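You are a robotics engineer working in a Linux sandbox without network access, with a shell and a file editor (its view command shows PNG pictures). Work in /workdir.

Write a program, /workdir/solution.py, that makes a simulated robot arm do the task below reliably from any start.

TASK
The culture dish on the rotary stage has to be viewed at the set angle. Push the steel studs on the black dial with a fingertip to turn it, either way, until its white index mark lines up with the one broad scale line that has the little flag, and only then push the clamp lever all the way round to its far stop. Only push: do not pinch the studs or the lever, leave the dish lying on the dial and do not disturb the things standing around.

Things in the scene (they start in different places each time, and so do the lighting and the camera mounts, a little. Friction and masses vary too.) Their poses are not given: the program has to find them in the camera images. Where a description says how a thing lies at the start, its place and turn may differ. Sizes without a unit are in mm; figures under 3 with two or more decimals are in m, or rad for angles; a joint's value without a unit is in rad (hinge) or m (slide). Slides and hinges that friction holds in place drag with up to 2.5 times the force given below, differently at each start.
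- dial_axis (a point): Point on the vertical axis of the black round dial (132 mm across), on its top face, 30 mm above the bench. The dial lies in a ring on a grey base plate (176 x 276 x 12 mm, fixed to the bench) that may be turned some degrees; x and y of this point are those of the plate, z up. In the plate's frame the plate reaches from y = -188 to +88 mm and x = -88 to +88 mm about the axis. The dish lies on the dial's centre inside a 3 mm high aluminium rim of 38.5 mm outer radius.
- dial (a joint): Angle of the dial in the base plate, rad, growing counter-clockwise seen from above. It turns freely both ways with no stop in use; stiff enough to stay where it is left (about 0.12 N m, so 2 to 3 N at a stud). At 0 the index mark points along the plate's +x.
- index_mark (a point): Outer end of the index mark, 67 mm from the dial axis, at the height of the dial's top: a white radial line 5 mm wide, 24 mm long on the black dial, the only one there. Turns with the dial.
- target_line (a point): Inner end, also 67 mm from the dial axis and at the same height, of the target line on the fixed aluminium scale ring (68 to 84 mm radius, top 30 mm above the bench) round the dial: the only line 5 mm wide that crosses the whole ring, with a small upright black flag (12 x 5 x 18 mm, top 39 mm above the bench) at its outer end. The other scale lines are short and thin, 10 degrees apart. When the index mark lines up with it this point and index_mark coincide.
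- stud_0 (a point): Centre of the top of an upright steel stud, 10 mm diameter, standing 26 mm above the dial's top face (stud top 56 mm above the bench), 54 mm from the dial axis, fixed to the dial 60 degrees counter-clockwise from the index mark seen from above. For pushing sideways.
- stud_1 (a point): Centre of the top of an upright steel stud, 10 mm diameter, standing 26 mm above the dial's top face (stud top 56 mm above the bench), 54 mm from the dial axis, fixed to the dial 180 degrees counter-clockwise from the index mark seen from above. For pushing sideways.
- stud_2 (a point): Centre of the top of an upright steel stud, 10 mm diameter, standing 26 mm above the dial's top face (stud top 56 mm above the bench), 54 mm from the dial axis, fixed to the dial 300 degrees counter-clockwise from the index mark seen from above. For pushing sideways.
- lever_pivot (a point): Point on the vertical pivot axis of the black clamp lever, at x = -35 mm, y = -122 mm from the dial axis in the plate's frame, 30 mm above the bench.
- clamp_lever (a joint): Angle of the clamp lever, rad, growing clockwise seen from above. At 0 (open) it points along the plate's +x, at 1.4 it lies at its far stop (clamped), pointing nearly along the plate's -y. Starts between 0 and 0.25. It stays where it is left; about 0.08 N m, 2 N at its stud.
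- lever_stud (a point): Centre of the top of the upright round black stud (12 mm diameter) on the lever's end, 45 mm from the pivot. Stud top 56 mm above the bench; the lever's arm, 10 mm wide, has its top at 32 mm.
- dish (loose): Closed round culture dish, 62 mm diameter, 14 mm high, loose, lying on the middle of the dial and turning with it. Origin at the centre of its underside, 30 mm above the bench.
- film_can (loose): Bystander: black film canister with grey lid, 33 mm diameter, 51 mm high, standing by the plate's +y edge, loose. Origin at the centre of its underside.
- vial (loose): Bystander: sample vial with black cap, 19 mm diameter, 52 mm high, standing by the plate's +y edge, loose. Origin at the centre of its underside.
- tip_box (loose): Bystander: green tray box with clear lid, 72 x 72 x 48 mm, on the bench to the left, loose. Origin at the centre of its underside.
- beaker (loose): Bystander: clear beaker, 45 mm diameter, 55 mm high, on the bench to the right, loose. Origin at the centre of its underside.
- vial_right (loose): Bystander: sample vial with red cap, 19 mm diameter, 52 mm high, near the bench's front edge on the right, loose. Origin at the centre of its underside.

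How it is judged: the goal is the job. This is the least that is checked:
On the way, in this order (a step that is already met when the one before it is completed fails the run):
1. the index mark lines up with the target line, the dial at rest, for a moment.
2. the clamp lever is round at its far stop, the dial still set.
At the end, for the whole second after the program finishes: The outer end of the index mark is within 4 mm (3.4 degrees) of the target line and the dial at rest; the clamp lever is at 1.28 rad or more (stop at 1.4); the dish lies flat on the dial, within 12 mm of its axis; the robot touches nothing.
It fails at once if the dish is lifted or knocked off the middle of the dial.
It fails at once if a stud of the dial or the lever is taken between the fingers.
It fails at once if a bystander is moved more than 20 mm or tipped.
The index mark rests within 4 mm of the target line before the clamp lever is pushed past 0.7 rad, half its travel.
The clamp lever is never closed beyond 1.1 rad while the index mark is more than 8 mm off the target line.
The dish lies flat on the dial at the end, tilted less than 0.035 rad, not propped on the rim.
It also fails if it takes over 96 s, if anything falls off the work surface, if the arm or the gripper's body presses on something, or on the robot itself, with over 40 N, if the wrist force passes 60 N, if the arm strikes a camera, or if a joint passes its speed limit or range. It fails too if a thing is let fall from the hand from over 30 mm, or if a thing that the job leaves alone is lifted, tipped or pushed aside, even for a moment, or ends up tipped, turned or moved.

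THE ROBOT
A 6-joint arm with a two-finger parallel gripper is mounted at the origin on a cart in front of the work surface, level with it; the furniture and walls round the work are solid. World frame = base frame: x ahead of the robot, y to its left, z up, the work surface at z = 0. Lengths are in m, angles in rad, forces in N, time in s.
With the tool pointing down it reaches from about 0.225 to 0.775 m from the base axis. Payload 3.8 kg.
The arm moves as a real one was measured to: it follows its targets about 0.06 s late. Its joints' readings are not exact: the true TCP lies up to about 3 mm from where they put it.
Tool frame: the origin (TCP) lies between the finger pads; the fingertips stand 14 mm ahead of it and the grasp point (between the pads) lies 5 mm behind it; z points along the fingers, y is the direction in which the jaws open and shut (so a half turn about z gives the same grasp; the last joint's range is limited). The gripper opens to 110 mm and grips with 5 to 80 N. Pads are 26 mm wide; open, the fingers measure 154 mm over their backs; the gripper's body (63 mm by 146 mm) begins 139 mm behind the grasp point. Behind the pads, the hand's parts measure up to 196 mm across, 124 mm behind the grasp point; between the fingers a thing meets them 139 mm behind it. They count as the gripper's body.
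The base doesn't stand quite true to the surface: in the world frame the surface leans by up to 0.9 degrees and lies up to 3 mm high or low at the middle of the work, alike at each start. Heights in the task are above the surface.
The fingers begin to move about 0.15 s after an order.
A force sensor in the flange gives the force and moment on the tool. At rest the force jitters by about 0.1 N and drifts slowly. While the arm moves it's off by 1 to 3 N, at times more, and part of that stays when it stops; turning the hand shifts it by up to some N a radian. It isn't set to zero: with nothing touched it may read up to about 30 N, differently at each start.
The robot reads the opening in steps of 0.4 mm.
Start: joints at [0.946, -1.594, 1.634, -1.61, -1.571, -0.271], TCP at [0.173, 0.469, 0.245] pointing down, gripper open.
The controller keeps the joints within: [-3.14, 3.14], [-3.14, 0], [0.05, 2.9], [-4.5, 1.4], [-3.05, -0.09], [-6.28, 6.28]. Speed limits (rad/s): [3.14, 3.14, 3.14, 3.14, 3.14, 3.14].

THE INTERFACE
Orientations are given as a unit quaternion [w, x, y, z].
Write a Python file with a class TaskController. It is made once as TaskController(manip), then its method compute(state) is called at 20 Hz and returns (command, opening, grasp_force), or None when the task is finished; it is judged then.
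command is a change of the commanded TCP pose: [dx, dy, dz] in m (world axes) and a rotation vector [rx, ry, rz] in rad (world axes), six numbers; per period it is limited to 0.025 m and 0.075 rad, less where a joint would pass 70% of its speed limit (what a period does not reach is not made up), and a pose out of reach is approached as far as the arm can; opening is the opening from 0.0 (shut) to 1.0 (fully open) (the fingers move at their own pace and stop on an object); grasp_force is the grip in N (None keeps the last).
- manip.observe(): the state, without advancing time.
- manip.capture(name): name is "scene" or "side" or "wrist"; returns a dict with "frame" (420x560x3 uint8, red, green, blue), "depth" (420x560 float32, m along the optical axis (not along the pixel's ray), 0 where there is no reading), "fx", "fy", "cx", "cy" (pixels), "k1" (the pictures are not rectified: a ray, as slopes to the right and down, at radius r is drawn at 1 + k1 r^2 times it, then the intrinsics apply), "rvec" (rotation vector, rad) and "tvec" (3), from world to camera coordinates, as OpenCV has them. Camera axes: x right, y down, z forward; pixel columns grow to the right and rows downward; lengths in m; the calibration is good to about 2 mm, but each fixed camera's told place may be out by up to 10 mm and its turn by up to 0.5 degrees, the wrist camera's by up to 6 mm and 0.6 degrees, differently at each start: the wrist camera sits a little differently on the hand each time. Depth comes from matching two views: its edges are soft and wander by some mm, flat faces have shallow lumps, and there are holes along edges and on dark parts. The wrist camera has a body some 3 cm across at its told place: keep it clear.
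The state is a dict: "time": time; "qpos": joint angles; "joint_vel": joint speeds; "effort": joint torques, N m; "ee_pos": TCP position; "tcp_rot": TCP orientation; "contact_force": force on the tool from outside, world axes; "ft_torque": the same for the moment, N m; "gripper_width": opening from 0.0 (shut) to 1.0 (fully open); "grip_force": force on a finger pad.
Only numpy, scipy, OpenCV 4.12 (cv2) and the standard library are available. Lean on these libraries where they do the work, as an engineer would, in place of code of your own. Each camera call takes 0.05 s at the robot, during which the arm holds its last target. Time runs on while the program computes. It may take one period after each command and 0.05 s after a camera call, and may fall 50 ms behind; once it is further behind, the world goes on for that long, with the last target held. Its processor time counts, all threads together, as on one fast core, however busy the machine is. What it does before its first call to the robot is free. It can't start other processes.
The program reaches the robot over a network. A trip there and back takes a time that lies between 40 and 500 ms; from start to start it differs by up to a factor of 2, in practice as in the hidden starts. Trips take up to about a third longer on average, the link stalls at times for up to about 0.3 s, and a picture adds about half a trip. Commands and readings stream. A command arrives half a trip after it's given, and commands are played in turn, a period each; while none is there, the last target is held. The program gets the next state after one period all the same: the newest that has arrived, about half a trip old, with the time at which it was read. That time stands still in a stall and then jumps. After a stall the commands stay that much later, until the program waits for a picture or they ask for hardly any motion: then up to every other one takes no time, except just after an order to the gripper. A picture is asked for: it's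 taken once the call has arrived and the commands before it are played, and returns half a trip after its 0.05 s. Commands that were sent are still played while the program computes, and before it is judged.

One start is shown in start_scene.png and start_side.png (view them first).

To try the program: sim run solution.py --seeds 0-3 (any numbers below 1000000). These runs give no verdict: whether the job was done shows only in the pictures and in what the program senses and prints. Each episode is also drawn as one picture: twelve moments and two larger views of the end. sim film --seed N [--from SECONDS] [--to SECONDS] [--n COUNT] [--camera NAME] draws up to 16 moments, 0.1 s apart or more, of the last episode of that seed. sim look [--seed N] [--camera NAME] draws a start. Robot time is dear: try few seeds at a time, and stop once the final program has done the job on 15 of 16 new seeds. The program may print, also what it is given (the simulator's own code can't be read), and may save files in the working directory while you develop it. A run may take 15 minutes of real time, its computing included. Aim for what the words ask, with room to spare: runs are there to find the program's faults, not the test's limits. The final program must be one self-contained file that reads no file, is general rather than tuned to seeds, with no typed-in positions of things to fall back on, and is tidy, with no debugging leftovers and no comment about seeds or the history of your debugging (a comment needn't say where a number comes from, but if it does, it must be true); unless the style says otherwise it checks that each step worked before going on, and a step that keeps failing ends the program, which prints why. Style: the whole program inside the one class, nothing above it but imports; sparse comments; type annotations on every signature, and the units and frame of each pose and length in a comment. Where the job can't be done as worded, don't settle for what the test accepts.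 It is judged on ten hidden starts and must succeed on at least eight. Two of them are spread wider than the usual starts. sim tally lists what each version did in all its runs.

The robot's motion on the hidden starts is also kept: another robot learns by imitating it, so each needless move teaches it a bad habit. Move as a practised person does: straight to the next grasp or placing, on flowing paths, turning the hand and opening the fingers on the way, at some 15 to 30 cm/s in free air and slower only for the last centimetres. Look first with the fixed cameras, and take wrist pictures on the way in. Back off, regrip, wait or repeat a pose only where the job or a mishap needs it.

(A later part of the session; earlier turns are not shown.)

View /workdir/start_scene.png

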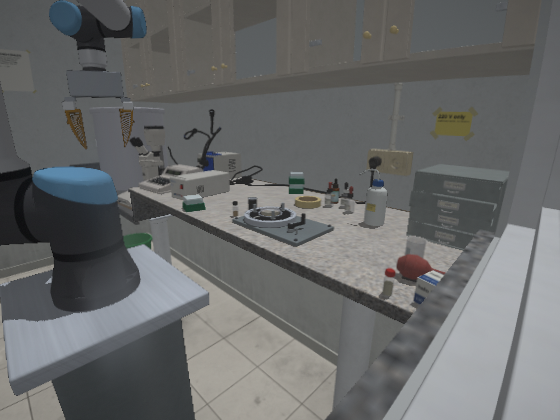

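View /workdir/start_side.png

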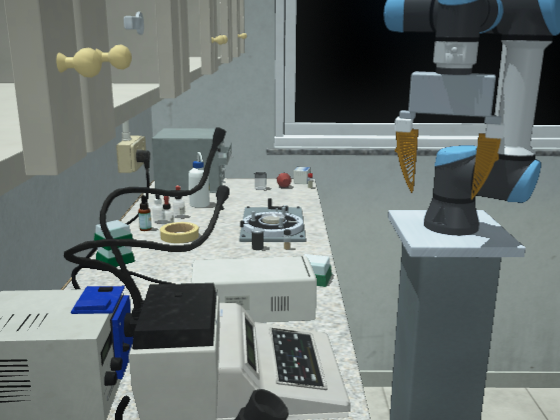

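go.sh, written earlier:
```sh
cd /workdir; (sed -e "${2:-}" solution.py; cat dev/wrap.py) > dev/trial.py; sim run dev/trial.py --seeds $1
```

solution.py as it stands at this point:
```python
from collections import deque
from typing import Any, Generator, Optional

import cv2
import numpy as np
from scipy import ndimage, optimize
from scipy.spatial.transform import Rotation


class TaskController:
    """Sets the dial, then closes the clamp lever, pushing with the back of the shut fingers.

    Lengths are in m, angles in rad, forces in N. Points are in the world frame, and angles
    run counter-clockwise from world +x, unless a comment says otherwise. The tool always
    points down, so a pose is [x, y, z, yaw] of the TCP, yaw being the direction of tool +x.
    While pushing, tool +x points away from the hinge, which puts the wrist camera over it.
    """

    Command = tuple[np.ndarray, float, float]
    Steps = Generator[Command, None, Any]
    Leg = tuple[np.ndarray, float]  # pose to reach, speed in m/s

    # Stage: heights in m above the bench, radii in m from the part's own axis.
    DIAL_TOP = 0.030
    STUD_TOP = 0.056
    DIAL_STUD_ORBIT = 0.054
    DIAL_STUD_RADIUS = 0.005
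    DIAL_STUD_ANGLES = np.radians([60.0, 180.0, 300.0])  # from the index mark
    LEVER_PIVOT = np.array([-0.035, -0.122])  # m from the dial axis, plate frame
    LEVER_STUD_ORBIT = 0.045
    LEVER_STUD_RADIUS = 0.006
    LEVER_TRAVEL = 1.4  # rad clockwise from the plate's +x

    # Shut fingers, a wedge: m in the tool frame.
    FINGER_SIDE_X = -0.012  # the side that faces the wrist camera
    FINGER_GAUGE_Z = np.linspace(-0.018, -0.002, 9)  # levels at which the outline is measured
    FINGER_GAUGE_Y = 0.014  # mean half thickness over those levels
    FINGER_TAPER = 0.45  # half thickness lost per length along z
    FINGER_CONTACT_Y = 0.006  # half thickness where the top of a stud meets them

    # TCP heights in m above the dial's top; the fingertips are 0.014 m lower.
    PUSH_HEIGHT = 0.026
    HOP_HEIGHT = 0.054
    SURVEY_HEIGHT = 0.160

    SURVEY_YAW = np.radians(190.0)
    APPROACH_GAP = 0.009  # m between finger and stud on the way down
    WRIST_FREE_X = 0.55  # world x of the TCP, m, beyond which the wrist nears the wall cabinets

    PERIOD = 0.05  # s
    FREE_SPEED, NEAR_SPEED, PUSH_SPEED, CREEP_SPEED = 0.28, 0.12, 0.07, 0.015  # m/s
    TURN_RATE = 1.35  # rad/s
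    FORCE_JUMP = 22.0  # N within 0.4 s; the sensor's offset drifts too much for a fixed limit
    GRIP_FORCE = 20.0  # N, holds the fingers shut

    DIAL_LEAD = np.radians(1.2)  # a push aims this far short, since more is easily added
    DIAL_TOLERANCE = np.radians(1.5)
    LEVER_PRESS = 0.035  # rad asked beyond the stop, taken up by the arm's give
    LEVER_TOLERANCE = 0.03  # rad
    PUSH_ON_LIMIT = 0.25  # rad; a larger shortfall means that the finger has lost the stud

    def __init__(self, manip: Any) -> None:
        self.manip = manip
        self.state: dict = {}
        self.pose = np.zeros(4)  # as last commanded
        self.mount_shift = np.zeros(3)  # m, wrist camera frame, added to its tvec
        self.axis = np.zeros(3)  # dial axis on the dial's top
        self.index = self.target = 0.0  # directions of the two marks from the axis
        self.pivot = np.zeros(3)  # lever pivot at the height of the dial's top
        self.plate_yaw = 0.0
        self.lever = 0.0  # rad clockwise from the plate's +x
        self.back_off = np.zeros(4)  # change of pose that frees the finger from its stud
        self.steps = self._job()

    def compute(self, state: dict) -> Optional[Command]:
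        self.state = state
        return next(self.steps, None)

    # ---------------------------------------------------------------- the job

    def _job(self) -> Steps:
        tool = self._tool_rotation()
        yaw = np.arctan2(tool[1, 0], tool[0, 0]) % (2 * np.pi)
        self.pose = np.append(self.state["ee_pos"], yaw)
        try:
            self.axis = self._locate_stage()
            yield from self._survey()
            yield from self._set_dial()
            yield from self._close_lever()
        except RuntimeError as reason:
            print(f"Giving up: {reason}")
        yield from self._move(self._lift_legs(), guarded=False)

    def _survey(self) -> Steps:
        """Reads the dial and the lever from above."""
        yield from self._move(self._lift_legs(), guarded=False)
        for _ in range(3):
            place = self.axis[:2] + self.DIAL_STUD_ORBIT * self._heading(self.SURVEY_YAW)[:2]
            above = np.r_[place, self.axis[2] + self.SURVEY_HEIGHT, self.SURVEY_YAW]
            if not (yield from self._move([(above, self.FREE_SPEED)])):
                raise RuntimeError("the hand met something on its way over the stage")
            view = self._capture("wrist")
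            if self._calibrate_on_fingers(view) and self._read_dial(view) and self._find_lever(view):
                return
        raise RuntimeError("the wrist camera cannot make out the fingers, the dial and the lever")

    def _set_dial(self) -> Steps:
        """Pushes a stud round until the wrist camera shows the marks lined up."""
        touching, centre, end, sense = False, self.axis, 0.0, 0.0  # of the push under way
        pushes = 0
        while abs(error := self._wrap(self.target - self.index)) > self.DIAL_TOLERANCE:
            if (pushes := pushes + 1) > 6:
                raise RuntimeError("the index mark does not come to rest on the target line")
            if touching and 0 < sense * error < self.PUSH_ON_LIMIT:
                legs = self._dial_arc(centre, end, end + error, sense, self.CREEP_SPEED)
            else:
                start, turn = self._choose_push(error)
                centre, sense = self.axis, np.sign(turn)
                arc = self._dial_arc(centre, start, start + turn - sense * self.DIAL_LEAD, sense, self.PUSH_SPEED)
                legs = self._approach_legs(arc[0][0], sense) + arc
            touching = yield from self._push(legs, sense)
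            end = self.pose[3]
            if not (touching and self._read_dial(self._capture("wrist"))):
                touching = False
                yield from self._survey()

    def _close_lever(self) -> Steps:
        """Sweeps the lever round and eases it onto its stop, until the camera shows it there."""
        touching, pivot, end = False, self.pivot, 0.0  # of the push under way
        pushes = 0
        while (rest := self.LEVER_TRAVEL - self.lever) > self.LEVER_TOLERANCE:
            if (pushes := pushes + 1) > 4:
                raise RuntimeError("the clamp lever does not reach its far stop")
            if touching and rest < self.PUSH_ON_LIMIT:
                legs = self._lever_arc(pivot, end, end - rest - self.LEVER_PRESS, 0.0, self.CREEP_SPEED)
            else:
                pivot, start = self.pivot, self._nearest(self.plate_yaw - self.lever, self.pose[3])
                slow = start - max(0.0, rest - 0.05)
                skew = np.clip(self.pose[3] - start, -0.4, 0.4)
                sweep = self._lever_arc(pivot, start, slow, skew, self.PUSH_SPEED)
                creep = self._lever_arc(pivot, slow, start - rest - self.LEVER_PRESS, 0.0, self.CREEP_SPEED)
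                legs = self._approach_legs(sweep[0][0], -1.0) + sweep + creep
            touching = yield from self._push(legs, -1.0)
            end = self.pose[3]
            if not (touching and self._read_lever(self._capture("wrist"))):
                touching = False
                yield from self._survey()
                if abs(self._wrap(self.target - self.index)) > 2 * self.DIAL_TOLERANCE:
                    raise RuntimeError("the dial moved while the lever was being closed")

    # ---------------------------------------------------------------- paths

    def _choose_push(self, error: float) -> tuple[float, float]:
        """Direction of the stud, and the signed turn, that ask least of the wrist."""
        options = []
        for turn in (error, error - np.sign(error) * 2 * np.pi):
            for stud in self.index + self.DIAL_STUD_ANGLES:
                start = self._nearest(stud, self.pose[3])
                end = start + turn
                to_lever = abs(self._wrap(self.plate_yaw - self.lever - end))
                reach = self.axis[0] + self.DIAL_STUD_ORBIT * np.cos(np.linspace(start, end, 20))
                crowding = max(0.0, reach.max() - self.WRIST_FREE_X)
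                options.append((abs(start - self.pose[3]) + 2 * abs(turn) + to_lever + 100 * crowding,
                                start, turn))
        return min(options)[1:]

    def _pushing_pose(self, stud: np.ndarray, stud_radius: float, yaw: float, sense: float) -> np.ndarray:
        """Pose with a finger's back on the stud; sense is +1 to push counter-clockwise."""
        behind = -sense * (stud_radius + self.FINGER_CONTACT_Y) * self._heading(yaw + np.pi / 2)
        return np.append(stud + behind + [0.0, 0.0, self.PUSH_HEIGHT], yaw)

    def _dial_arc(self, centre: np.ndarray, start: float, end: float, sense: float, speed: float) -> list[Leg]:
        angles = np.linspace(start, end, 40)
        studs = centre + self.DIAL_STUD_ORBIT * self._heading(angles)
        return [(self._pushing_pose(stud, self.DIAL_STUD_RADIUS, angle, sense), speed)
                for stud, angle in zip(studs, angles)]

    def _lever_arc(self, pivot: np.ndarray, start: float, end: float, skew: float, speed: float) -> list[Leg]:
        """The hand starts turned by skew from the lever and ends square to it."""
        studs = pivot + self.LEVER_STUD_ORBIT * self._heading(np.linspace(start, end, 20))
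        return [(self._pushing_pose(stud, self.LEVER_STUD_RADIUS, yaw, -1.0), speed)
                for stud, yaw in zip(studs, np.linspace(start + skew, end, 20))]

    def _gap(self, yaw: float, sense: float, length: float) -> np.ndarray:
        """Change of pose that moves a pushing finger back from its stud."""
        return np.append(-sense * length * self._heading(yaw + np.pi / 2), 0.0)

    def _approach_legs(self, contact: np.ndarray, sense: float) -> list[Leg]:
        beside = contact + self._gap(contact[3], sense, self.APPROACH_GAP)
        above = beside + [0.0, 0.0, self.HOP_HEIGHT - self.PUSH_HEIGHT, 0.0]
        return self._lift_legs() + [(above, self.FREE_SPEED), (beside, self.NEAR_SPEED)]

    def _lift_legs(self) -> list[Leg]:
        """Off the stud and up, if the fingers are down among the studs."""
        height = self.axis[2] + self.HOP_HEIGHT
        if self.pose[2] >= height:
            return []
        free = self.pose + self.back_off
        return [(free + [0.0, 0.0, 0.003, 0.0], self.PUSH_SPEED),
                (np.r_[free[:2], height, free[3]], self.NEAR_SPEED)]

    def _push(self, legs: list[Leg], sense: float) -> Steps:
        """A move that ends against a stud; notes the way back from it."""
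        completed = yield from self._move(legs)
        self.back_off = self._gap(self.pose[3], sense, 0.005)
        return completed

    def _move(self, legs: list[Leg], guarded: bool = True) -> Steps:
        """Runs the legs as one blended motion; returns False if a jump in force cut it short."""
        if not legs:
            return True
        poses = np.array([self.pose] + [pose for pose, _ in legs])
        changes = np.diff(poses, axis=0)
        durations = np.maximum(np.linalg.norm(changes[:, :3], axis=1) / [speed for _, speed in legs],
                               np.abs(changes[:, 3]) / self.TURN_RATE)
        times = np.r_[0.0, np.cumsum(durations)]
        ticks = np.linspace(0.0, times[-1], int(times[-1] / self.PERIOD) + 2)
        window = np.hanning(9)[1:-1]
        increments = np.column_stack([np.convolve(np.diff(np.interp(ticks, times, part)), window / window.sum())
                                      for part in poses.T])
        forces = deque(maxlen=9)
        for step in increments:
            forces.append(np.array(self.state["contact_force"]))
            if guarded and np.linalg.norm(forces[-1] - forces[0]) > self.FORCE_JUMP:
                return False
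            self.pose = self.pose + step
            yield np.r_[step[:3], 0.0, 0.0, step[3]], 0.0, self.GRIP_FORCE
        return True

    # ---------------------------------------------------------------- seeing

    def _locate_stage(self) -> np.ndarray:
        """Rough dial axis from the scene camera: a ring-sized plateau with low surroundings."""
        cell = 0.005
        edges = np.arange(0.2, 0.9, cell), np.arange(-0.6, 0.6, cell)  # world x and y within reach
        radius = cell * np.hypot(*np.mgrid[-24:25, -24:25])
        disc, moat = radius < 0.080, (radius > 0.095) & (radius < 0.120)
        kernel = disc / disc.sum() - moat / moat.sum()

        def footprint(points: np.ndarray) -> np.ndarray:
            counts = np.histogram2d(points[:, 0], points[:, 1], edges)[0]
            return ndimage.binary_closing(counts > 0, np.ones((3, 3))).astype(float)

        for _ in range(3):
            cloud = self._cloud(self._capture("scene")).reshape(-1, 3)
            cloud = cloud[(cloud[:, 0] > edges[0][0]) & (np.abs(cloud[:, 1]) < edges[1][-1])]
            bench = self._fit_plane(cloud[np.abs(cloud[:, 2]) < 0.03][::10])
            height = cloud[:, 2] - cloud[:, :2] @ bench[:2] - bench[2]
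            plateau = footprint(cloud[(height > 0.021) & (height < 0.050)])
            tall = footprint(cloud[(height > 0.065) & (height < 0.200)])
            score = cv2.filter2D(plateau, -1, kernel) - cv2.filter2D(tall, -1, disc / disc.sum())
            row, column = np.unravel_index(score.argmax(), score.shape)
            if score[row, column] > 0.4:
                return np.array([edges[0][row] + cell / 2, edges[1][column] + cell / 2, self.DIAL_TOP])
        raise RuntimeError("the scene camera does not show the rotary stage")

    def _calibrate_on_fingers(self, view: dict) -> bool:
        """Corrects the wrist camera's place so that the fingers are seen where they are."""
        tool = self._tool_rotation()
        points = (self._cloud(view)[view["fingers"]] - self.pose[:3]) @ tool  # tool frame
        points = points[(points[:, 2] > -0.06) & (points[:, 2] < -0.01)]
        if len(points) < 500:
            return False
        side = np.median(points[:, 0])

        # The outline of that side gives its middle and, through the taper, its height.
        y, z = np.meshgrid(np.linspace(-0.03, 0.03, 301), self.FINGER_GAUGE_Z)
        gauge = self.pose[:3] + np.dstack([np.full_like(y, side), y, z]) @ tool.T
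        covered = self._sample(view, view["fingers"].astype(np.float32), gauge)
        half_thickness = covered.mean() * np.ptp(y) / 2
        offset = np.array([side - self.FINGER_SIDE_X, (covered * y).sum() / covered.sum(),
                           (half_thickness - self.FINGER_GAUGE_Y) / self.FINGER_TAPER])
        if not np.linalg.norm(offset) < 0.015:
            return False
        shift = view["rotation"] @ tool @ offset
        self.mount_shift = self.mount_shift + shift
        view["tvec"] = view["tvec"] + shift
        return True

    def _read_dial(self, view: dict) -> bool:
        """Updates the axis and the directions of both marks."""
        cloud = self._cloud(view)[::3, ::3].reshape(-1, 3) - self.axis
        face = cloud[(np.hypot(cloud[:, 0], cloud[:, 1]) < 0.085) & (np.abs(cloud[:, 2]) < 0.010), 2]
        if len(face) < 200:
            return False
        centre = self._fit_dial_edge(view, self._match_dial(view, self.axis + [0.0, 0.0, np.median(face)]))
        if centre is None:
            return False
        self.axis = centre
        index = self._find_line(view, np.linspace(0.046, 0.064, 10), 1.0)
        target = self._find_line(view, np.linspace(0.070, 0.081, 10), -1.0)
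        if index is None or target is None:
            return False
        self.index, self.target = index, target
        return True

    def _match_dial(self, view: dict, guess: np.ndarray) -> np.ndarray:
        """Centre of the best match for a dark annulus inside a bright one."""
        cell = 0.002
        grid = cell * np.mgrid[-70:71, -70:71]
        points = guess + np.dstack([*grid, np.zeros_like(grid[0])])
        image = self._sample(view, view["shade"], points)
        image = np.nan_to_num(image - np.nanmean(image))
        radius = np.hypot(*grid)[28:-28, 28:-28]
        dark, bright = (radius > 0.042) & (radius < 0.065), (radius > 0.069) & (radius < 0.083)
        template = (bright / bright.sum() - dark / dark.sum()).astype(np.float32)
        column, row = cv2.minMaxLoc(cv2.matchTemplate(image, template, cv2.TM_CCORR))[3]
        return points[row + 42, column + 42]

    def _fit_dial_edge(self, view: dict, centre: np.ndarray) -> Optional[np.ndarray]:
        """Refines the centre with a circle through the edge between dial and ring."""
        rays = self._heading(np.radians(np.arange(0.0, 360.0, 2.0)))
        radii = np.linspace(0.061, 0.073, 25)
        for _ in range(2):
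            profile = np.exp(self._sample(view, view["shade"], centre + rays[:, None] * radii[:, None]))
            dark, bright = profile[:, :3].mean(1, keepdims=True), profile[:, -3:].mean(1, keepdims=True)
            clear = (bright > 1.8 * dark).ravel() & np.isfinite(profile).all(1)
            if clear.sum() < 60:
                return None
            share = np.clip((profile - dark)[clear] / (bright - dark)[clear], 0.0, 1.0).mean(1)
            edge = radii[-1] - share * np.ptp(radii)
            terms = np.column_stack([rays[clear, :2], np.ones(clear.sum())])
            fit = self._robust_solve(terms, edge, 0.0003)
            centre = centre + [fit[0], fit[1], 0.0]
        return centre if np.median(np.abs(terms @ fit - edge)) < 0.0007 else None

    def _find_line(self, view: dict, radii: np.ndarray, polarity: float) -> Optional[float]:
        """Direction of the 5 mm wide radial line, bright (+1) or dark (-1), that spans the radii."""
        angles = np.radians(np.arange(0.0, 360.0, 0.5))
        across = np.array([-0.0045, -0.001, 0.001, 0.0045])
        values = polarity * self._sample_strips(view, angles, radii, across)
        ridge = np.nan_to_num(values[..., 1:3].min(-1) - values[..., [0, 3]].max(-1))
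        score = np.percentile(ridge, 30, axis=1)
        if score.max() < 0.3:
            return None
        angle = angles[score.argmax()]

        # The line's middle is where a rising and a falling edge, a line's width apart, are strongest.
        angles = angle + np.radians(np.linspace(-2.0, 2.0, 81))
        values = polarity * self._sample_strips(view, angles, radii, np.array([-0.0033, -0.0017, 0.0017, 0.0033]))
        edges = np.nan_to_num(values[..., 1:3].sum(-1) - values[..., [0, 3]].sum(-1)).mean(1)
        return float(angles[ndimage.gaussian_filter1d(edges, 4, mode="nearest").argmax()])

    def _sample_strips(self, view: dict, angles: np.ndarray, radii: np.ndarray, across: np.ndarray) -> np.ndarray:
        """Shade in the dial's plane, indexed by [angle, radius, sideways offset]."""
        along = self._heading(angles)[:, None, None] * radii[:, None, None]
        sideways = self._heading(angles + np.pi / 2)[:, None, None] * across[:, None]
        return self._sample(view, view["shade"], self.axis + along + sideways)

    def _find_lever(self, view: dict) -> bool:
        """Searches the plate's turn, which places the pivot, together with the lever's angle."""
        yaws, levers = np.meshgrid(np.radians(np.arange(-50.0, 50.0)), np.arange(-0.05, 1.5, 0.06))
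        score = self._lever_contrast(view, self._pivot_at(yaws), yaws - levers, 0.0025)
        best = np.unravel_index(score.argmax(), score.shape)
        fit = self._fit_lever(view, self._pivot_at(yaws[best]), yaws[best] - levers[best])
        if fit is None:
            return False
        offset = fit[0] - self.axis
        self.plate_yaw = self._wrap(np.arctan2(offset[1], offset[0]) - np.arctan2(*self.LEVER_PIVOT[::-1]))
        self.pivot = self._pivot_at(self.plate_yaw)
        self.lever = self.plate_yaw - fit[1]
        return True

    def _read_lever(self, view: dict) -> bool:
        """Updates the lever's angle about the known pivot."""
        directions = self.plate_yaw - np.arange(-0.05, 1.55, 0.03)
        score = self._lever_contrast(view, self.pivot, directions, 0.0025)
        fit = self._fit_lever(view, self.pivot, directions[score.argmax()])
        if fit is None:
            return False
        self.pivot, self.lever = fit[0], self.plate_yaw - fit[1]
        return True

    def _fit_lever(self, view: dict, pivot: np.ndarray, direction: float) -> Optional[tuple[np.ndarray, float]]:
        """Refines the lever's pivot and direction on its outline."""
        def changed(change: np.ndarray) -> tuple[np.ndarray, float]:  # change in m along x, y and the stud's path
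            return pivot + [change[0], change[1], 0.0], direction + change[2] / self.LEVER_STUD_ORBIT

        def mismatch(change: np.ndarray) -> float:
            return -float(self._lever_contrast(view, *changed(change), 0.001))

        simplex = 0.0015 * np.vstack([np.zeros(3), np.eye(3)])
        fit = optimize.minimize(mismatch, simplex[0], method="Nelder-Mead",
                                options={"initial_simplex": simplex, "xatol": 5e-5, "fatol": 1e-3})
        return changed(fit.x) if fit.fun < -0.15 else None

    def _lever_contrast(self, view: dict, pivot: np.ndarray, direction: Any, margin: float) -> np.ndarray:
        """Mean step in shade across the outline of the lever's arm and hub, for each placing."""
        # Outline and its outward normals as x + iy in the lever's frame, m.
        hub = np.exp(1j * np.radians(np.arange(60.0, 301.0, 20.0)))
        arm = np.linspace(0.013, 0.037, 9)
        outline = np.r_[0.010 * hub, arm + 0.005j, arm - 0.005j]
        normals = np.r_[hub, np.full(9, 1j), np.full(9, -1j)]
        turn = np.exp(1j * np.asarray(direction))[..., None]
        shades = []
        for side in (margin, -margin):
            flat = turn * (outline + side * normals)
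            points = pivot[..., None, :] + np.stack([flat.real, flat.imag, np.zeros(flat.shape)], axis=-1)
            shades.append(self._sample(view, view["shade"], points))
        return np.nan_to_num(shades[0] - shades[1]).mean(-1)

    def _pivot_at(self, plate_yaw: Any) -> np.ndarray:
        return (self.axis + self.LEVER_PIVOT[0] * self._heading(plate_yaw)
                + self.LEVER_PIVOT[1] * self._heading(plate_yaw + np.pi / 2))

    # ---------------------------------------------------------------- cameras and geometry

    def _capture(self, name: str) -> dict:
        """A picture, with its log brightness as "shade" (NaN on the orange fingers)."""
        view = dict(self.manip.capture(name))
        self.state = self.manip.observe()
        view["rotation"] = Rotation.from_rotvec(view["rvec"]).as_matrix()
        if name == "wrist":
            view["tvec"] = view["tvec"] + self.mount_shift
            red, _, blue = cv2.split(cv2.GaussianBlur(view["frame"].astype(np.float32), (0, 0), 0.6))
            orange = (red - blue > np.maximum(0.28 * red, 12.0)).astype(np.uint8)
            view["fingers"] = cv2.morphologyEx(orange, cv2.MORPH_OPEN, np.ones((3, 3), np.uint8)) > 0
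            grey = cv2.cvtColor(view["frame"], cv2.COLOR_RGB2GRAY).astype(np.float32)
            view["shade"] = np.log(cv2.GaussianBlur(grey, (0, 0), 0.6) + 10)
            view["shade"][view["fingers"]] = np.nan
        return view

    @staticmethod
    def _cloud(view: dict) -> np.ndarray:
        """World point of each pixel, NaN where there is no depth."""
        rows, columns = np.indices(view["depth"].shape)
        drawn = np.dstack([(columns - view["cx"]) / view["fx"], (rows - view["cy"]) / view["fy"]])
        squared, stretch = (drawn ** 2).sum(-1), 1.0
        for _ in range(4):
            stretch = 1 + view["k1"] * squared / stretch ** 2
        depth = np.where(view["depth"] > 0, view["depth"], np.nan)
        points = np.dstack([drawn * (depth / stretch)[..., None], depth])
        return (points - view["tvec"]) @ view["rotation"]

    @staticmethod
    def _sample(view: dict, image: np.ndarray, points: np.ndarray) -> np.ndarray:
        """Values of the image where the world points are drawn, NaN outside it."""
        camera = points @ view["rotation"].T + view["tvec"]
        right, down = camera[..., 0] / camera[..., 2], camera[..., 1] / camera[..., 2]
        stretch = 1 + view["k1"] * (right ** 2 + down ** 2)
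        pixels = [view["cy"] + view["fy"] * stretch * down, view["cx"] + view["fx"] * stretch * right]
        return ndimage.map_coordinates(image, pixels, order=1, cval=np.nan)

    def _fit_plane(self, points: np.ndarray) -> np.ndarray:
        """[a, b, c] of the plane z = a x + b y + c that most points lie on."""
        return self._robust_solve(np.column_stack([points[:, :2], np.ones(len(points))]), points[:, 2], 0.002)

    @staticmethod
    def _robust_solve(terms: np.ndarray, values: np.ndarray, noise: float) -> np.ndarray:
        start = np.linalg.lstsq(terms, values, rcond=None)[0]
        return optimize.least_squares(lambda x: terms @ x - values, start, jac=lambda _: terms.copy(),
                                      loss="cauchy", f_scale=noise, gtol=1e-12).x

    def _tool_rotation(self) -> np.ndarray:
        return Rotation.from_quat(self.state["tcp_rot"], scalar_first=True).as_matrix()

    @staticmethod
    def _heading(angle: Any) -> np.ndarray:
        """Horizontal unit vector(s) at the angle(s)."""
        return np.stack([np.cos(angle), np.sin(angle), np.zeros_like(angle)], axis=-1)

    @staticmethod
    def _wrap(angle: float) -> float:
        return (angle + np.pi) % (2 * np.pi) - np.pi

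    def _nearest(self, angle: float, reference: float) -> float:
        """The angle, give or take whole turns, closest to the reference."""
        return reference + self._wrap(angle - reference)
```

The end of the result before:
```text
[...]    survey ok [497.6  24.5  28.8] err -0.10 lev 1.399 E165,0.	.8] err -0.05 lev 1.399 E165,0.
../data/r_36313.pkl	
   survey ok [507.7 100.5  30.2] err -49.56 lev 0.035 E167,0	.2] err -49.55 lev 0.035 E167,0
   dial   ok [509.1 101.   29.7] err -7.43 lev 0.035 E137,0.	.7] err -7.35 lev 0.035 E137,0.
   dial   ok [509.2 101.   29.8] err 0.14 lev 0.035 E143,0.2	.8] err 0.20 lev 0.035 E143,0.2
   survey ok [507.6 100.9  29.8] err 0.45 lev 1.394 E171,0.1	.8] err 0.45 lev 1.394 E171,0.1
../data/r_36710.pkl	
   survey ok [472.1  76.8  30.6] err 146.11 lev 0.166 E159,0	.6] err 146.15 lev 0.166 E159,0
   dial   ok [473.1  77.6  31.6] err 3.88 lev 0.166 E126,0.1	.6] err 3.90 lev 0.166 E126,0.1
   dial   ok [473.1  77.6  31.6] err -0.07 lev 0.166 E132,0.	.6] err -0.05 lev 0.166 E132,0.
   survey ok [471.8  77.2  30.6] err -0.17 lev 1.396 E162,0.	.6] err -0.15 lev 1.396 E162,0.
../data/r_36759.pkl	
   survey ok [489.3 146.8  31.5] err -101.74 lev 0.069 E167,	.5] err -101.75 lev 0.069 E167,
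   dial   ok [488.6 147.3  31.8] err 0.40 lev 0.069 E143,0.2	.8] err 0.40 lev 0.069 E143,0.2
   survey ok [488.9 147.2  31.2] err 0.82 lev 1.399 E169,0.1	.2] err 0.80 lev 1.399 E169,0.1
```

```bash
cd /workdir; python3 - <<'E'
s=open('solution.py').read()
def rep(a,b):
    global s
    assert s.count(a)==1,(a,s.count(a)); s=s.replace(a,b)
rep("ridge = np.nan_to_num(values[..., 1:3].min(-1) - values[..., [0, 3]].max(-1))","ridge = np.nan_to_num((values[..., 1:3] - values[..., [0, 3]]).min(-1))")
rep('''        if score.max() < 0.3:
            return None
        angle = angles[score.argmax()]
''','''        if score.max() < 0.3:
            return None
''')
rep("angles = angle + np.radians","angles = angles[score.argmax()] + np.radians")
rep('''            yield from self._close_lever()
''','''            yield from self._close_lever()
            print(f"Dial set to within {np.degrees(abs(self._wrap(self.target - self.index))):.1f} degrees, "
                  f"lever closed to {self.lever:.2f} rad")
''')
rep('''        def changed(change: np.ndarray) -> tuple[np.ndarray, float]:  # change in m along x, y and the stud's path
''','''        # A change is in m: the pivot along x and y, and the stud along its path.
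        def changed(change: np.ndarray) -> tuple[np.ndarray, float]:
''')
open('solution.py','w').write(s)
E
(cd dev; python3 an3.py 1 0 | grep -o 'L[0-9.]*/[-0-9.]*' | tr 'L/' '  ' | awk 'BEGIN{a=9}{if($1<a)a=$1; if($2>b)b=$2}END{print "weakest true",a,"strongest false",b}')
echo overshoot; bash dev/go.sh 3 's/start + turn - sense \* self.DIAL_LEAD/start + turn - sense * (self.DIAL_LEAD - 0.1 * (pushes == 1))/'
echo bump; bash dev/go.sh 10 's/> self.FORCE_JUMP:/> self.FORCE_JUMP or (len(forces) > 1 and guarded and len(self.log) in (85, 215)):/'; cat solution.py
```

```text
weakest true 0.71 strongest false 0.14
overshoot
seed 3: ran (14.22 s, 0.15 s of it while the program computed)
  peaks (forces smoothed over 0.04 s; joint_speed as a share of its limit): {'wrist_N': 12.85, 'joint_speed': 0.49}
  printed:
    id 35437
    t=2.8 dial True [ 0.5168 -0.0388  0.0293] idx 220.0 tgt 343.8 err 123.80 yaw 190
       lever True plate 1.6 lever 0.213 [ 0.4853 -0.1617  0.0293] mount [-0.0005  0.      0.001 ]
    t=5.9 dial True [ 0.5164 -0.0379  0.0308] idx 347.9 tgt 343.4 err -4.50 yaw 288
    t=7.2 dial True [ 0.5165 -0.038   0.031 ] idx 344.6 tgt 343.4 err -1.15 yaw 285
    t=10.0 lever True 1.397 [ 0.4866 -0.1626  0.0293] cmd 1.435
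    Dial set to within 1.1 degrees, lever closed to 1.40 rad
    done t=10.7 max x 0.552 max dF 13.9
    t=12.8 dial True [ 0.5164 -0.0384  0.0293] idx 344.6 tgt 343.8 err -0.90 yaw 190
       lever True plate 1.5 lever 1.390 [ 0.4846 -0.1613  0.0293] mount [ 0.     -0.0003  0.0007]
seed 3 drawn, picture: /workdir/pics/film_28_3.png
1 run
bump
seed 10: ran (15.42 s, 0.22 s of it while the program computed)
  peaks (forces smoothed over 0.04 s; joint_speed as a share of its limit): {'wrist_N': 10.21, 'joint_speed': 0.49}
  printed:
    id 36201
    t=2.9 dial True [ 0.502  -0.0784  0.0302] idx 257.1 tgt 7.6 err 110.60 yaw 190
       lever True plate -10.1 lever 0.134 [ 0.446  -0.1923  0.0302] mount [-0.0043  0.002   0.0069]
    t=6.8 dial True [ 0.5014 -0.0779  0.0296] idx 314.9 tgt 7.6 err 52.70 yaw 190
       lever True plate -10.1 lever 0.138 [ 0.4456 -0.1919  0.0296] mount [-0.0038  0.0018  0.0062]
    t=9.3 dial True [ 0.5014 -0.0791  0.0306] idx 6.2 tgt 7.2 err 1.05 yaw 306
    t=11.8 lever True 1.406 [ 0.4461 -0.193   0.0296] cmd 1.435
    Dial set to within 1.1 degrees, lever closed to 1.41 rad
    done t=12.4 max x 0.524 max dF 10.1
    t=14.0 dial True [ 0.5015 -0.0781  0.0292] idx 6.9 tgt 7.7 err 0.85 yaw 190
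       lever True plate -10.3 lever 1.396 [ 0.4452 -0.1919  0.0292] mount [-0.0037  0.0018  0.0058]
seed 10 drawn, picture: /workdir/pics/film_29_10.png
1 run
from collections import deque
from typing import Any, Generator, Optional

import cv2
import numpy as np
from scipy import ndimage, optimize
from scipy.spatial.transform import Rotation


class TaskController:
    """Sets the dial, then closes the clamp lever, pushing with the back of the shut fingers.

    Lengths are in m, angles in rad, forces in N. Points are in the world frame, and angles
    run counter-clockwise from world +x, unless a comment says otherwise. The tool always
    points down, so a pose is [x, y, z, yaw] of the TCP, yaw being the direction of tool +x.
    While pushing, tool +x points away from the hinge, which puts the wrist camera over it.
    """

    Command = tuple[np.ndarray, float, float]
    Steps = Generator[Command, None, Any]
    Leg = tuple[np.ndarray, float]  # pose to reach, speed in m/s

    # Stage: heights in m above the bench, radii in m from the part's own axis.
    DIAL_TOP = 0.030
    STUD_TOP = 0.056
    DIAL_STUD_ORBIT = 0.054
    DIAL_STUD_RADIUS = 0.005
    DIAL_STUD_ANGLES = np.radians([60.0, 180.0, 300.0])  # from the index mark
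    LEVER_PIVOT = np.array([-0.035, -0.122])  # m from the dial axis, plate frame
    LEVER_STUD_ORBIT = 0.045
    LEVER_STUD_RADIUS = 0.006
    LEVER_TRAVEL = 1.4  # rad clockwise from the plate's +x

    # Shut fingers, a wedge: m in the tool frame.
    FINGER_SIDE_X = -0.012  # the side that faces the wrist camera
    FINGER_GAUGE_Z = np.linspace(-0.018, -0.002, 9)  # levels at which the outline is measured
    FINGER_GAUGE_Y = 0.014  # mean half thickness over those levels
    FINGER_TAPER = 0.45  # half thickness lost per length along z
    FINGER_CONTACT_Y = 0.006  # half thickness where the top of a stud meets them

    # TCP heights in m above the dial's top; the fingertips are 0.014 m lower.
    PUSH_HEIGHT = 0.026
    HOP_HEIGHT = 0.054
    SURVEY_HEIGHT = 0.160

    SURVEY_YAW = np.radians(190.0)
    APPROACH_GAP = 0.009  # m between finger and stud on the way down
    WRIST_FREE_X = 0.55  # world x of the TCP, m, beyond which the wrist nears the wall cabinets

    PERIOD = 0.05  # s
    FREE_SPEED, NEAR_SPEED, PUSH_SPEED, CREEP_SPEED = 0.28, 0.12, 0.07, 0.015  # m/s
    TURN_RATE = 1.35  # rad/s
    FORCE_JUMP = 22.0  # N within 0.4 s; the sensor's offset drifts too much for a fixed limit
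    GRIP_FORCE = 20.0  # N, holds the fingers shut

    DIAL_LEAD = np.radians(1.2)  # a push aims this far short, since more is easily added
    DIAL_TOLERANCE = np.radians(1.5)
    LEVER_PRESS = 0.035  # rad asked beyond the stop, taken up by the arm's give
    LEVER_TOLERANCE = 0.03  # rad
    PUSH_ON_LIMIT = 0.25  # rad; a larger shortfall means that the finger has lost the stud

    def __init__(self, manip: Any) -> None:
        self.manip = manip
        self.state: dict = {}
        self.pose = np.zeros(4)  # as last commanded
        self.mount_shift = np.zeros(3)  # m, wrist camera frame, added to its tvec
        self.axis = np.zeros(3)  # dial axis on the dial's top
        self.index = self.target = 0.0  # directions of the two marks from the axis
        self.pivot = np.zeros(3)  # lever pivot at the height of the dial's top
        self.plate_yaw = 0.0
        self.lever = 0.0  # rad clockwise from the plate's +x
        self.back_off = np.zeros(4)  # change of pose that frees the finger from its stud
        self.steps = self._job()

    def compute(self, state: dict) -> Optional[Command]:
        self.state = state
        return next(self.steps, None)

    # ---------------------------------------------------------------- the job

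    def _job(self) -> Steps:
        tool = self._tool_rotation()
        yaw = np.arctan2(tool[1, 0], tool[0, 0]) % (2 * np.pi)
        self.pose = np.append(self.state["ee_pos"], yaw)
        try:
            self.axis = self._locate_stage()
            yield from self._survey()
            yield from self._set_dial()
            yield from self._close_lever()
            print(f"Dial set to within {np.degrees(abs(self._wrap(self.target - self.index))):.1f} degrees, "
                  f"lever closed to {self.lever:.2f} rad")
        except RuntimeError as reason:
            print(f"Giving up: {reason}")
        yield from self._move(self._lift_legs(), guarded=False)

    def _survey(self) -> Steps:
        """Reads the dial and the lever from above."""
        yield from self._move(self._lift_legs(), guarded=False)
        for _ in range(3):
            place = self.axis[:2] + self.DIAL_STUD_ORBIT * self._heading(self.SURVEY_YAW)[:2]
            above = np.r_[place, self.axis[2] + self.SURVEY_HEIGHT, self.SURVEY_YAW]
            if not (yield from self._move([(above, self.FREE_SPEED)])):
                raise RuntimeError("the hand met something on its way over the stage")
            view = self._capture("wrist")
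            if self._calibrate_on_fingers(view) and self._read_dial(view) and self._find_lever(view):
                return
        raise RuntimeError("the wrist camera cannot make out the fingers, the dial and the lever")

    def _set_dial(self) -> Steps:
        """Pushes a stud round until the wrist camera shows the marks lined up."""
        touching, centre, end, sense = False, self.axis, 0.0, 0.0  # of the push under way
        pushes = 0
        while abs(error := self._wrap(self.target - self.index)) > self.DIAL_TOLERANCE:
            if (pushes := pushes + 1) > 6:
                raise RuntimeError("the index mark does not come to rest on the target line")
            if touching and 0 < sense * error < self.PUSH_ON_LIMIT:
                legs = self._dial_arc(centre, end, end + error, sense, self.CREEP_SPEED)
            else:
                start, turn = self._choose_push(error)
                centre, sense = self.axis, np.sign(turn)
                arc = self._dial_arc(centre, start, start + turn - sense * self.DIAL_LEAD, sense, self.PUSH_SPEED)
                legs = self._approach_legs(arc[0][0], sense) + arc
            touching = yield from self._push(legs, sense)
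            end = self.pose[3]
            if not (touching and self._read_dial(self._capture("wrist"))):
                touching = False
                yield from self._survey()

    def _close_lever(self) -> Steps:
        """Sweeps the lever round and eases it onto its stop, until the camera shows it there."""
        touching, pivot, end = False, self.pivot, 0.0  # of the push under way
        pushes = 0
        while (rest := self.LEVER_TRAVEL - self.lever) > self.LEVER_TOLERANCE:
            if (pushes := pushes + 1) > 4:
                raise RuntimeError("the clamp lever does not reach its far stop")
            if touching and rest < self.PUSH_ON_LIMIT:
                legs = self._lever_arc(pivot, end, end - rest - self.LEVER_PRESS, 0.0, self.CREEP_SPEED)
            else:
                pivot, start = self.pivot, self._nearest(self.plate_yaw - self.lever, self.pose[3])
                slow = start - max(0.0, rest - 0.05)
                skew = np.clip(self.pose[3] - start, -0.4, 0.4)
                sweep = self._lever_arc(pivot, start, slow, skew, self.PUSH_SPEED)
                creep = self._lever_arc(pivot, slow, start - rest - self.LEVER_PRESS, 0.0, self.CREEP_SPEED)
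                legs = self._approach_legs(sweep[0][0], -1.0) + sweep + creep
            touching = yield from self._push(legs, -1.0)
            end = self.pose[3]
            if not (touching and self._read_lever(self._capture("wrist"))):
                touching = False
                yield from self._survey()
                if abs(self._wrap(self.target - self.index)) > 2 * self.DIAL_TOLERANCE:
                    raise RuntimeError("the dial moved while the lever was being closed")

    # ---------------------------------------------------------------- paths

    def _choose_push(self, error: float) -> tuple[float, float]:
        """Direction of the stud, and the signed turn, that ask least of the wrist."""
        options = []
        for turn in (error, error - np.sign(error) * 2 * np.pi):
            for stud in self.index + self.DIAL_STUD_ANGLES:
                start = self._nearest(stud, self.pose[3])
                end = start + turn
                to_lever = abs(self._wrap(self.plate_yaw - self.lever - end))
                reach = self.axis[0] + self.DIAL_STUD_ORBIT * np.cos(np.linspace(start, end, 20))
                crowding = max(0.0, reach.max() - self.WRIST_FREE_X)
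                options.append((abs(start - self.pose[3]) + 2 * abs(turn) + to_lever + 100 * crowding,
                                start, turn))
        return min(options)[1:]

    def _pushing_pose(self, stud: np.ndarray, stud_radius: float, yaw: float, sense: float) -> np.ndarray:
        """Pose with a finger's back on the stud; sense is +1 to push counter-clockwise."""
        behind = -sense * (stud_radius + self.FINGER_CONTACT_Y) * self._heading(yaw + np.pi / 2)
        return np.append(stud + behind + [0.0, 0.0, self.PUSH_HEIGHT], yaw)

    def _dial_arc(self, centre: np.ndarray, start: float, end: float, sense: float, speed: float) -> list[Leg]:
        angles = np.linspace(start, end, 40)
        studs = centre + self.DIAL_STUD_ORBIT * self._heading(angles)
        return [(self._pushing_pose(stud, self.DIAL_STUD_RADIUS, angle, sense), speed)
                for stud, angle in zip(studs, angles)]

    def _lever_arc(self, pivot: np.ndarray, start: float, end: float, skew: float, speed: float) -> list[Leg]:
        """The hand starts turned by skew from the lever and ends square to it."""
        studs = pivot + self.LEVER_STUD_ORBIT * self._heading(np.linspace(start, end, 20))
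        return [(self._pushing_pose(stud, self.LEVER_STUD_RADIUS, yaw, -1.0), speed)
                for stud, yaw in zip(studs, np.linspace(start + skew, end, 20))]

    def _gap(self, yaw: float, sense: float, length: float) -> np.ndarray:
        """Change of pose that moves a pushing finger back from its stud."""
        return np.append(-sense * length * self._heading(yaw + np.pi / 2), 0.0)

    def _approach_legs(self, contact: np.ndarray, sense: float) -> list[Leg]:
        beside = contact + self._gap(contact[3], sense, self.APPROACH_GAP)
        above = beside + [0.0, 0.0, self.HOP_HEIGHT - self.PUSH_HEIGHT, 0.0]
        return self._lift_legs() + [(above, self.FREE_SPEED), (beside, self.NEAR_SPEED)]

    def _lift_legs(self) -> list[Leg]:
        """Off the stud and up, if the fingers are down among the studs."""
        height = self.axis[2] + self.HOP_HEIGHT
        if self.pose[2] >= height:
            return []
        free = self.pose + self.back_off
        return [(free + [0.0, 0.0, 0.003, 0.0], self.PUSH_SPEED),
                (np.r_[free[:2], height, free[3]], self.NEAR_SPEED)]

    def _push(self, legs: list[Leg], sense: float) -> Steps:
        """A move that ends against a stud; notes the way back from it."""
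        completed = yield from self._move(legs)
        self.back_off = self._gap(self.pose[3], sense, 0.005)
        return completed

    def _move(self, legs: list[Leg], guarded: bool = True) -> Steps:
        """Runs the legs as one blended motion; returns False if a jump in force cut it short."""
        if not legs:
            return True
        poses = np.array([self.pose] + [pose for pose, _ in legs])
        changes = np.diff(poses, axis=0)
        durations = np.maximum(np.linalg.norm(changes[:, :3], axis=1) / [speed for _, speed in legs],
                               np.abs(changes[:, 3]) / self.TURN_RATE)
        times = np.r_[0.0, np.cumsum(durations)]
        ticks = np.linspace(0.0, times[-1], int(times[-1] / self.PERIOD) + 2)
        window = np.hanning(9)[1:-1]
        increments = np.column_stack([np.convolve(np.diff(np.interp(ticks, times, part)), window / window.sum())
                                      for part in poses.T])
        forces = deque(maxlen=9)
        for step in increments:
            forces.append(np.array(self.state["contact_force"]))
            if guarded and np.linalg.norm(forces[-1] - forces[0]) > self.FORCE_JUMP:
                return False
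            self.pose = self.pose + step
            yield np.r_[step[:3], 0.0, 0.0, step[3]], 0.0, self.GRIP_FORCE
        return True

    # ---------------------------------------------------------------- seeing

    def _locate_stage(self) -> np.ndarray:
        """Rough dial axis from the scene camera: a ring-sized plateau with low surroundings."""
        cell = 0.005
        edges = np.arange(0.2, 0.9, cell), np.arange(-0.6, 0.6, cell)  # world x and y within reach
        radius = cell * np.hypot(*np.mgrid[-24:25, -24:25])
        disc, moat = radius < 0.080, (radius > 0.095) & (radius < 0.120)
        kernel = disc / disc.sum() - moat / moat.sum()

        def footprint(points: np.ndarray) -> np.ndarray:
            counts = np.histogram2d(points[:, 0], points[:, 1], edges)[0]
            return ndimage.binary_closing(counts > 0, np.ones((3, 3))).astype(float)

        for _ in range(3):
            cloud = self._cloud(self._capture("scene")).reshape(-1, 3)
            cloud = cloud[(cloud[:, 0] > edges[0][0]) & (np.abs(cloud[:, 1]) < edges[1][-1])]
            bench = self._fit_plane(cloud[np.abs(cloud[:, 2]) < 0.03][::10])
            height = cloud[:, 2] - cloud[:, :2] @ bench[:2] - bench[2]
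            plateau = footprint(cloud[(height > 0.021) & (height < 0.050)])
            tall = footprint(cloud[(height > 0.065) & (height < 0.200)])
            score = cv2.filter2D(plateau, -1, kernel) - cv2.filter2D(tall, -1, disc / disc.sum())
            row, column = np.unravel_index(score.argmax(), score.shape)
            if score[row, column] > 0.4:
                return np.array([edges[0][row] + cell / 2, edges[1][column] + cell / 2, self.DIAL_TOP])
        raise RuntimeError("the scene camera does not show the rotary stage")

    def _calibrate_on_fingers(self, view: dict) -> bool:
        """Corrects the wrist camera's place so that the fingers are seen where they are."""
        tool = self._tool_rotation()
        points = (self._cloud(view)[view["fingers"]] - self.pose[:3]) @ tool  # tool frame
        points = points[(points[:, 2] > -0.06) & (points[:, 2] < -0.01)]
        if len(points) < 500:
            return False
        side = np.median(points[:, 0])

        # The outline of that side gives its middle and, through the taper, its height.
        y, z = np.meshgrid(np.linspace(-0.03, 0.03, 301), self.FINGER_GAUGE_Z)
        gauge = self.pose[:3] + np.dstack([np.full_like(y, side), y, z]) @ tool.T
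        covered = self._sample(view, view["fingers"].astype(np.float32), gauge)
        half_thickness = covered.mean() * np.ptp(y) / 2
        offset = np.array([side - self.FINGER_SIDE_X, (covered * y).sum() / covered.sum(),
                           (half_thickness - self.FINGER_GAUGE_Y) / self.FINGER_TAPER])
        if not np.linalg.norm(offset) < 0.015:
            return False
        shift = view["rotation"] @ tool @ offset
        self.mount_shift = self.mount_shift + shift
        view["tvec"] = view["tvec"] + shift
        return True

    def _read_dial(self, view: dict) -> bool:
        """Updates the axis and the directions of both marks."""
        cloud = self._cloud(view)[::3, ::3].reshape(-1, 3) - self.axis
        face = cloud[(np.hypot(cloud[:, 0], cloud[:, 1]) < 0.085) & (np.abs(cloud[:, 2]) < 0.010), 2]
        if len(face) < 200:
            return False
        centre = self._fit_dial_edge(view, self._match_dial(view, self.axis + [0.0, 0.0, np.median(face)]))
        if centre is None:
            return False
        self.axis = centre
        index = self._find_line(view, np.linspace(0.046, 0.064, 10), 1.0)
        target = self._find_line(view, np.linspace(0.070, 0.081, 10), -1.0)
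        if index is None or target is None:
            return False
        self.index, self.target = index, target
        return True

    def _match_dial(self, view: dict, guess: np.ndarray) -> np.ndarray:
        """Centre of the best match for a dark annulus inside a bright one."""
        cell = 0.002
        grid = cell * np.mgrid[-70:71, -70:71]
        points = guess + np.dstack([*grid, np.zeros_like(grid[0])])
        image = self._sample(view, view["shade"], points)
        image = np.nan_to_num(image - np.nanmean(image))
        radius = np.hypot(*grid)[28:-28, 28:-28]
        dark, bright = (radius > 0.042) & (radius < 0.065), (radius > 0.069) & (radius < 0.083)
        template = (bright / bright.sum() - dark / dark.sum()).astype(np.float32)
        column, row = cv2.minMaxLoc(cv2.matchTemplate(image, template, cv2.TM_CCORR))[3]
        return points[row + 42, column + 42]

    def _fit_dial_edge(self, view: dict, centre: np.ndarray) -> Optional[np.ndarray]:
        """Refines the centre with a circle through the edge between dial and ring."""
        rays = self._heading(np.radians(np.arange(0.0, 360.0, 2.0)))
        radii = np.linspace(0.061, 0.073, 25)
        for _ in range(2):
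            profile = np.exp(self._sample(view, view["shade"], centre + rays[:, None] * radii[:, None]))
            dark, bright = profile[:, :3].mean(1, keepdims=True), profile[:, -3:].mean(1, keepdims=True)
            clear = (bright > 1.8 * dark).ravel() & np.isfinite(profile).all(1)
            if clear.sum() < 60:
                return None
            share = np.clip((profile - dark)[clear] / (bright - dark)[clear], 0.0, 1.0).mean(1)
            edge = radii[-1] - share * np.ptp(radii)
            terms = np.column_stack([rays[clear, :2], np.ones(clear.sum())])
            fit = self._robust_solve(terms, edge, 0.0003)
            centre = centre + [fit[0], fit[1], 0.0]
        return centre if np.median(np.abs(terms @ fit - edge)) < 0.0007 else None

    def _find_line(self, view: dict, radii: np.ndarray, polarity: float) -> Optional[float]:
        """Direction of the 5 mm wide radial line, bright (+1) or dark (-1), that spans the radii."""
        angles = np.radians(np.arange(0.0, 360.0, 0.5))
        across = np.array([-0.0045, -0.001, 0.001, 0.0045])
        values = polarity * self._sample_strips(view, angles, radii, across)
        ridge = np.nan_to_num((values[..., 1:3] - values[..., [0, 3]]).min(-1))
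        score = np.percentile(ridge, 30, axis=1)
        if score.max() < 0.3:
            return None

        # The line's middle is where a rising and a falling edge, a line's width apart, are strongest.
        angles = angles[score.argmax()] + np.radians(np.linspace(-2.0, 2.0, 81))
        values = polarity * self._sample_strips(view, angles, radii, np.array([-0.0033, -0.0017, 0.0017, 0.0033]))
        edges = np.nan_to_num(values[..., 1:3].sum(-1) - values[..., [0, 3]].sum(-1)).mean(1)
        return float(angles[ndimage.gaussian_filter1d(edges, 4, mode="nearest").argmax()])

    def _sample_strips(self, view: dict, angles: np.ndarray, radii: np.ndarray, across: np.ndarray) -> np.ndarray:
        """Shade in the dial's plane, indexed by [angle, radius, sideways offset]."""
        along = self._heading(angles)[:, None, None] * radii[:, None, None]
        sideways = self._heading(angles + np.pi / 2)[:, None, None] * across[:, None]
        return self._sample(view, view["shade"], self.axis + along + sideways)

    def _find_lever(self, view: dict) -> bool:
        """Searches the plate's turn, which places the pivot, together with the lever's angle."""
        yaws, levers = np.meshgrid(np.radians(np.arange(-50.0, 50.0)), np.arange(-0.05, 1.5, 0.06))
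        score = self._lever_contrast(view, self._pivot_at(yaws), yaws - levers, 0.0025)
        best = np.unravel_index(score.argmax(), score.shape)
        fit = self._fit_lever(view, self._pivot_at(yaws[best]), yaws[best] - levers[best])
        if fit is None:
            return False
        offset = fit[0] - self.axis
        self.plate_yaw = self._wrap(np.arctan2(offset[1], offset[0]) - np.arctan2(*self.LEVER_PIVOT[::-1]))
        self.pivot = self._pivot_at(self.plate_yaw)
        self.lever = self.plate_yaw - fit[1]
        return True

    def _read_lever(self, view: dict) -> bool:
        """Updates the lever's angle about the known pivot."""
        directions = self.plate_yaw - np.arange(-0.05, 1.55, 0.03)
        score = self._lever_contrast(view, self.pivot, directions, 0.0025)
        fit = self._fit_lever(view, self.pivot, directions[score.argmax()])
        if fit is None:
            return False
        self.pivot, self.lever = fit[0], self.plate_yaw - fit[1]
        return True

    def _fit_lever(self, view: dict, pivot: np.ndarray, direction: float) -> Optional[tuple[np.ndarray, float]]:
        """Refines the lever's pivot and direction on its outline."""
        # A change is in m: the pivot along x and y, and the stud along its path.
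        def changed(change: np.ndarray) -> tuple[np.ndarray, float]:
            return pivot + [change[0], change[1], 0.0], direction + change[2] / self.LEVER_STUD_ORBIT

        def mismatch(change: np.ndarray) -> float:
            return -float(self._lever_contrast(view, *changed(change), 0.001))

        simplex = 0.0015 * np.vstack([np.zeros(3), np.eye(3)])
        fit = optimize.minimize(mismatch, simplex[0], method="Nelder-Mead",
                                options={"initial_simplex": simplex, "xatol": 5e-5, "fatol": 1e-3})
        return changed(fit.x) if fit.fun < -0.15 else None

    def _lever_contrast(self, view: dict, pivot: np.ndarray, direction: Any, margin: float) -> np.ndarray:
        """Mean step in shade across the outline of the lever's arm and hub, for each placing."""
        # Outline and its outward normals as x + iy in the lever's frame, m.
        hub = np.exp(1j * np.radians(np.arange(60.0, 301.0, 20.0)))
        arm = np.linspace(0.013, 0.037, 9)
        outline = np.r_[0.010 * hub, arm + 0.005j, arm - 0.005j]
        normals = np.r_[hub, np.full(9, 1j), np.full(9, -1j)]
        turn = np.exp(1j * np.asarray(direction))[..., None]
        shades = []
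        for side in (margin, -margin):
            flat = turn * (outline + side * normals)
            points = pivot[..., None, :] + np.stack([flat.real, flat.imag, np.zeros(flat.shape)], axis=-1)
            shades.append(self._sample(view, view["shade"], points))
        return np.nan_to_num(shades[0] - shades[1]).mean(-1)

    def _pivot_at(self, plate_yaw: Any) -> np.ndarray:
        return (self.axis + self.LEVER_PIVOT[0] * self._heading(plate_yaw)
                + self.LEVER_PIVOT[1] * self._heading(plate_yaw + np.pi / 2))

    # ---------------------------------------------------------------- cameras and geometry

    def _capture(self, name: str) -> dict:
        """A picture, with its log brightness as "shade" (NaN on the orange fingers)."""
        view = dict(self.manip.capture(name))
        self.state = self.manip.observe()
        view["rotation"] = Rotation.from_rotvec(view["rvec"]).as_matrix()
        if name == "wrist":
            view["tvec"] = view["tvec"] + self.mount_shift
            red, _, blue = cv2.split(cv2.GaussianBlur(view["frame"].astype(np.float32), (0, 0), 0.6))
            orange = (red - blue > np.maximum(0.28 * red, 12.0)).astype(np.uint8)
            view["fingers"] = cv2.morphologyEx(orange, cv2.MORPH_OPEN, np.ones((3, 3), np.uint8)) > 0
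            grey = cv2.cvtColor(view["frame"], cv2.COLOR_RGB2GRAY).astype(np.float32)
            view["shade"] = np.log(cv2.GaussianBlur(grey, (0, 0), 0.6) + 10)
            view["shade"][view["fingers"]] = np.nan
        return view

    @staticmethod
    def _cloud(view: dict) -> np.ndarray:
        """World point of each pixel, NaN where there is no depth."""
        rows, columns = np.indices(view["depth"].shape)
        drawn = np.dstack([(columns - view["cx"]) / view["fx"], (rows - view["cy"]) / view["fy"]])
        squared, stretch = (drawn ** 2).sum(-1), 1.0
        for _ in range(4):
            stretch = 1 + view["k1"] * squared / stretch ** 2
        depth = np.where(view["depth"] > 0, view["depth"], np.nan)
        points = np.dstack([drawn * (depth / stretch)[..., None], depth])
        return (points - view["tvec"]) @ view["rotation"]

    @staticmethod
    def _sample(view: dict, image: np.ndarray, points: np.ndarray) -> np.ndarray:
        """Values of the image where the world points are drawn, NaN outside it."""
        camera = points @ view["rotation"].T + view["tvec"]
        right, down = camera[..., 0] / camera[..., 2], camera[..., 1] / camera[..., 2]
        stretch = 1 + view["k1"] * (right ** 2 + down ** 2)
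        pixels = [view["cy"] + view["fy"] * stretch * down, view["cx"] + view["fx"] * stretch * right]
        return ndimage.map_coordinates(image, pixels, order=1, cval=np.nan)

    def _fit_plane(self, points: np.ndarray) -> np.ndarray:
        """[a, b, c] of the plane z = a x + b y + c that most points lie on."""
        return self._robust_solve(np.column_stack([points[:, :2], np.ones(len(points))]), points[:, 2], 0.002)

    @staticmethod
    def _robust_solve(terms: np.ndarray, values: np.ndarray, noise: float) -> np.ndarray:
        start = np.linalg.lstsq(terms, values, rcond=None)[0]
        return optimize.least_squares(lambda x: terms @ x - values, start, jac=lambda _: terms.copy(),
                                      loss="cauchy", f_scale=noise, gtol=1e-12).x

    def _tool_rotation(self) -> np.ndarray:
        return Rotation.from_quat(self.state["tcp_rot"], scalar_first=True).as_matrix()

    @staticmethod
    def _heading(angle: Any) -> np.ndarray:
        """Horizontal unit vector(s) at the angle(s)."""
        return np.stack([np.cos(angle), np.sin(angle), np.zeros_like(angle)], axis=-1)

    @staticmethod
    def _wrap(angle: float) -> float:
        return (angle + np.pi) % (2 * np.pi) - np.pi

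    def _nearest(self, angle: float, reference: float) -> float:
        """The angle, give or take whole turns, closest to the reference."""
        return reference + self._wrap(angle - reference)
```

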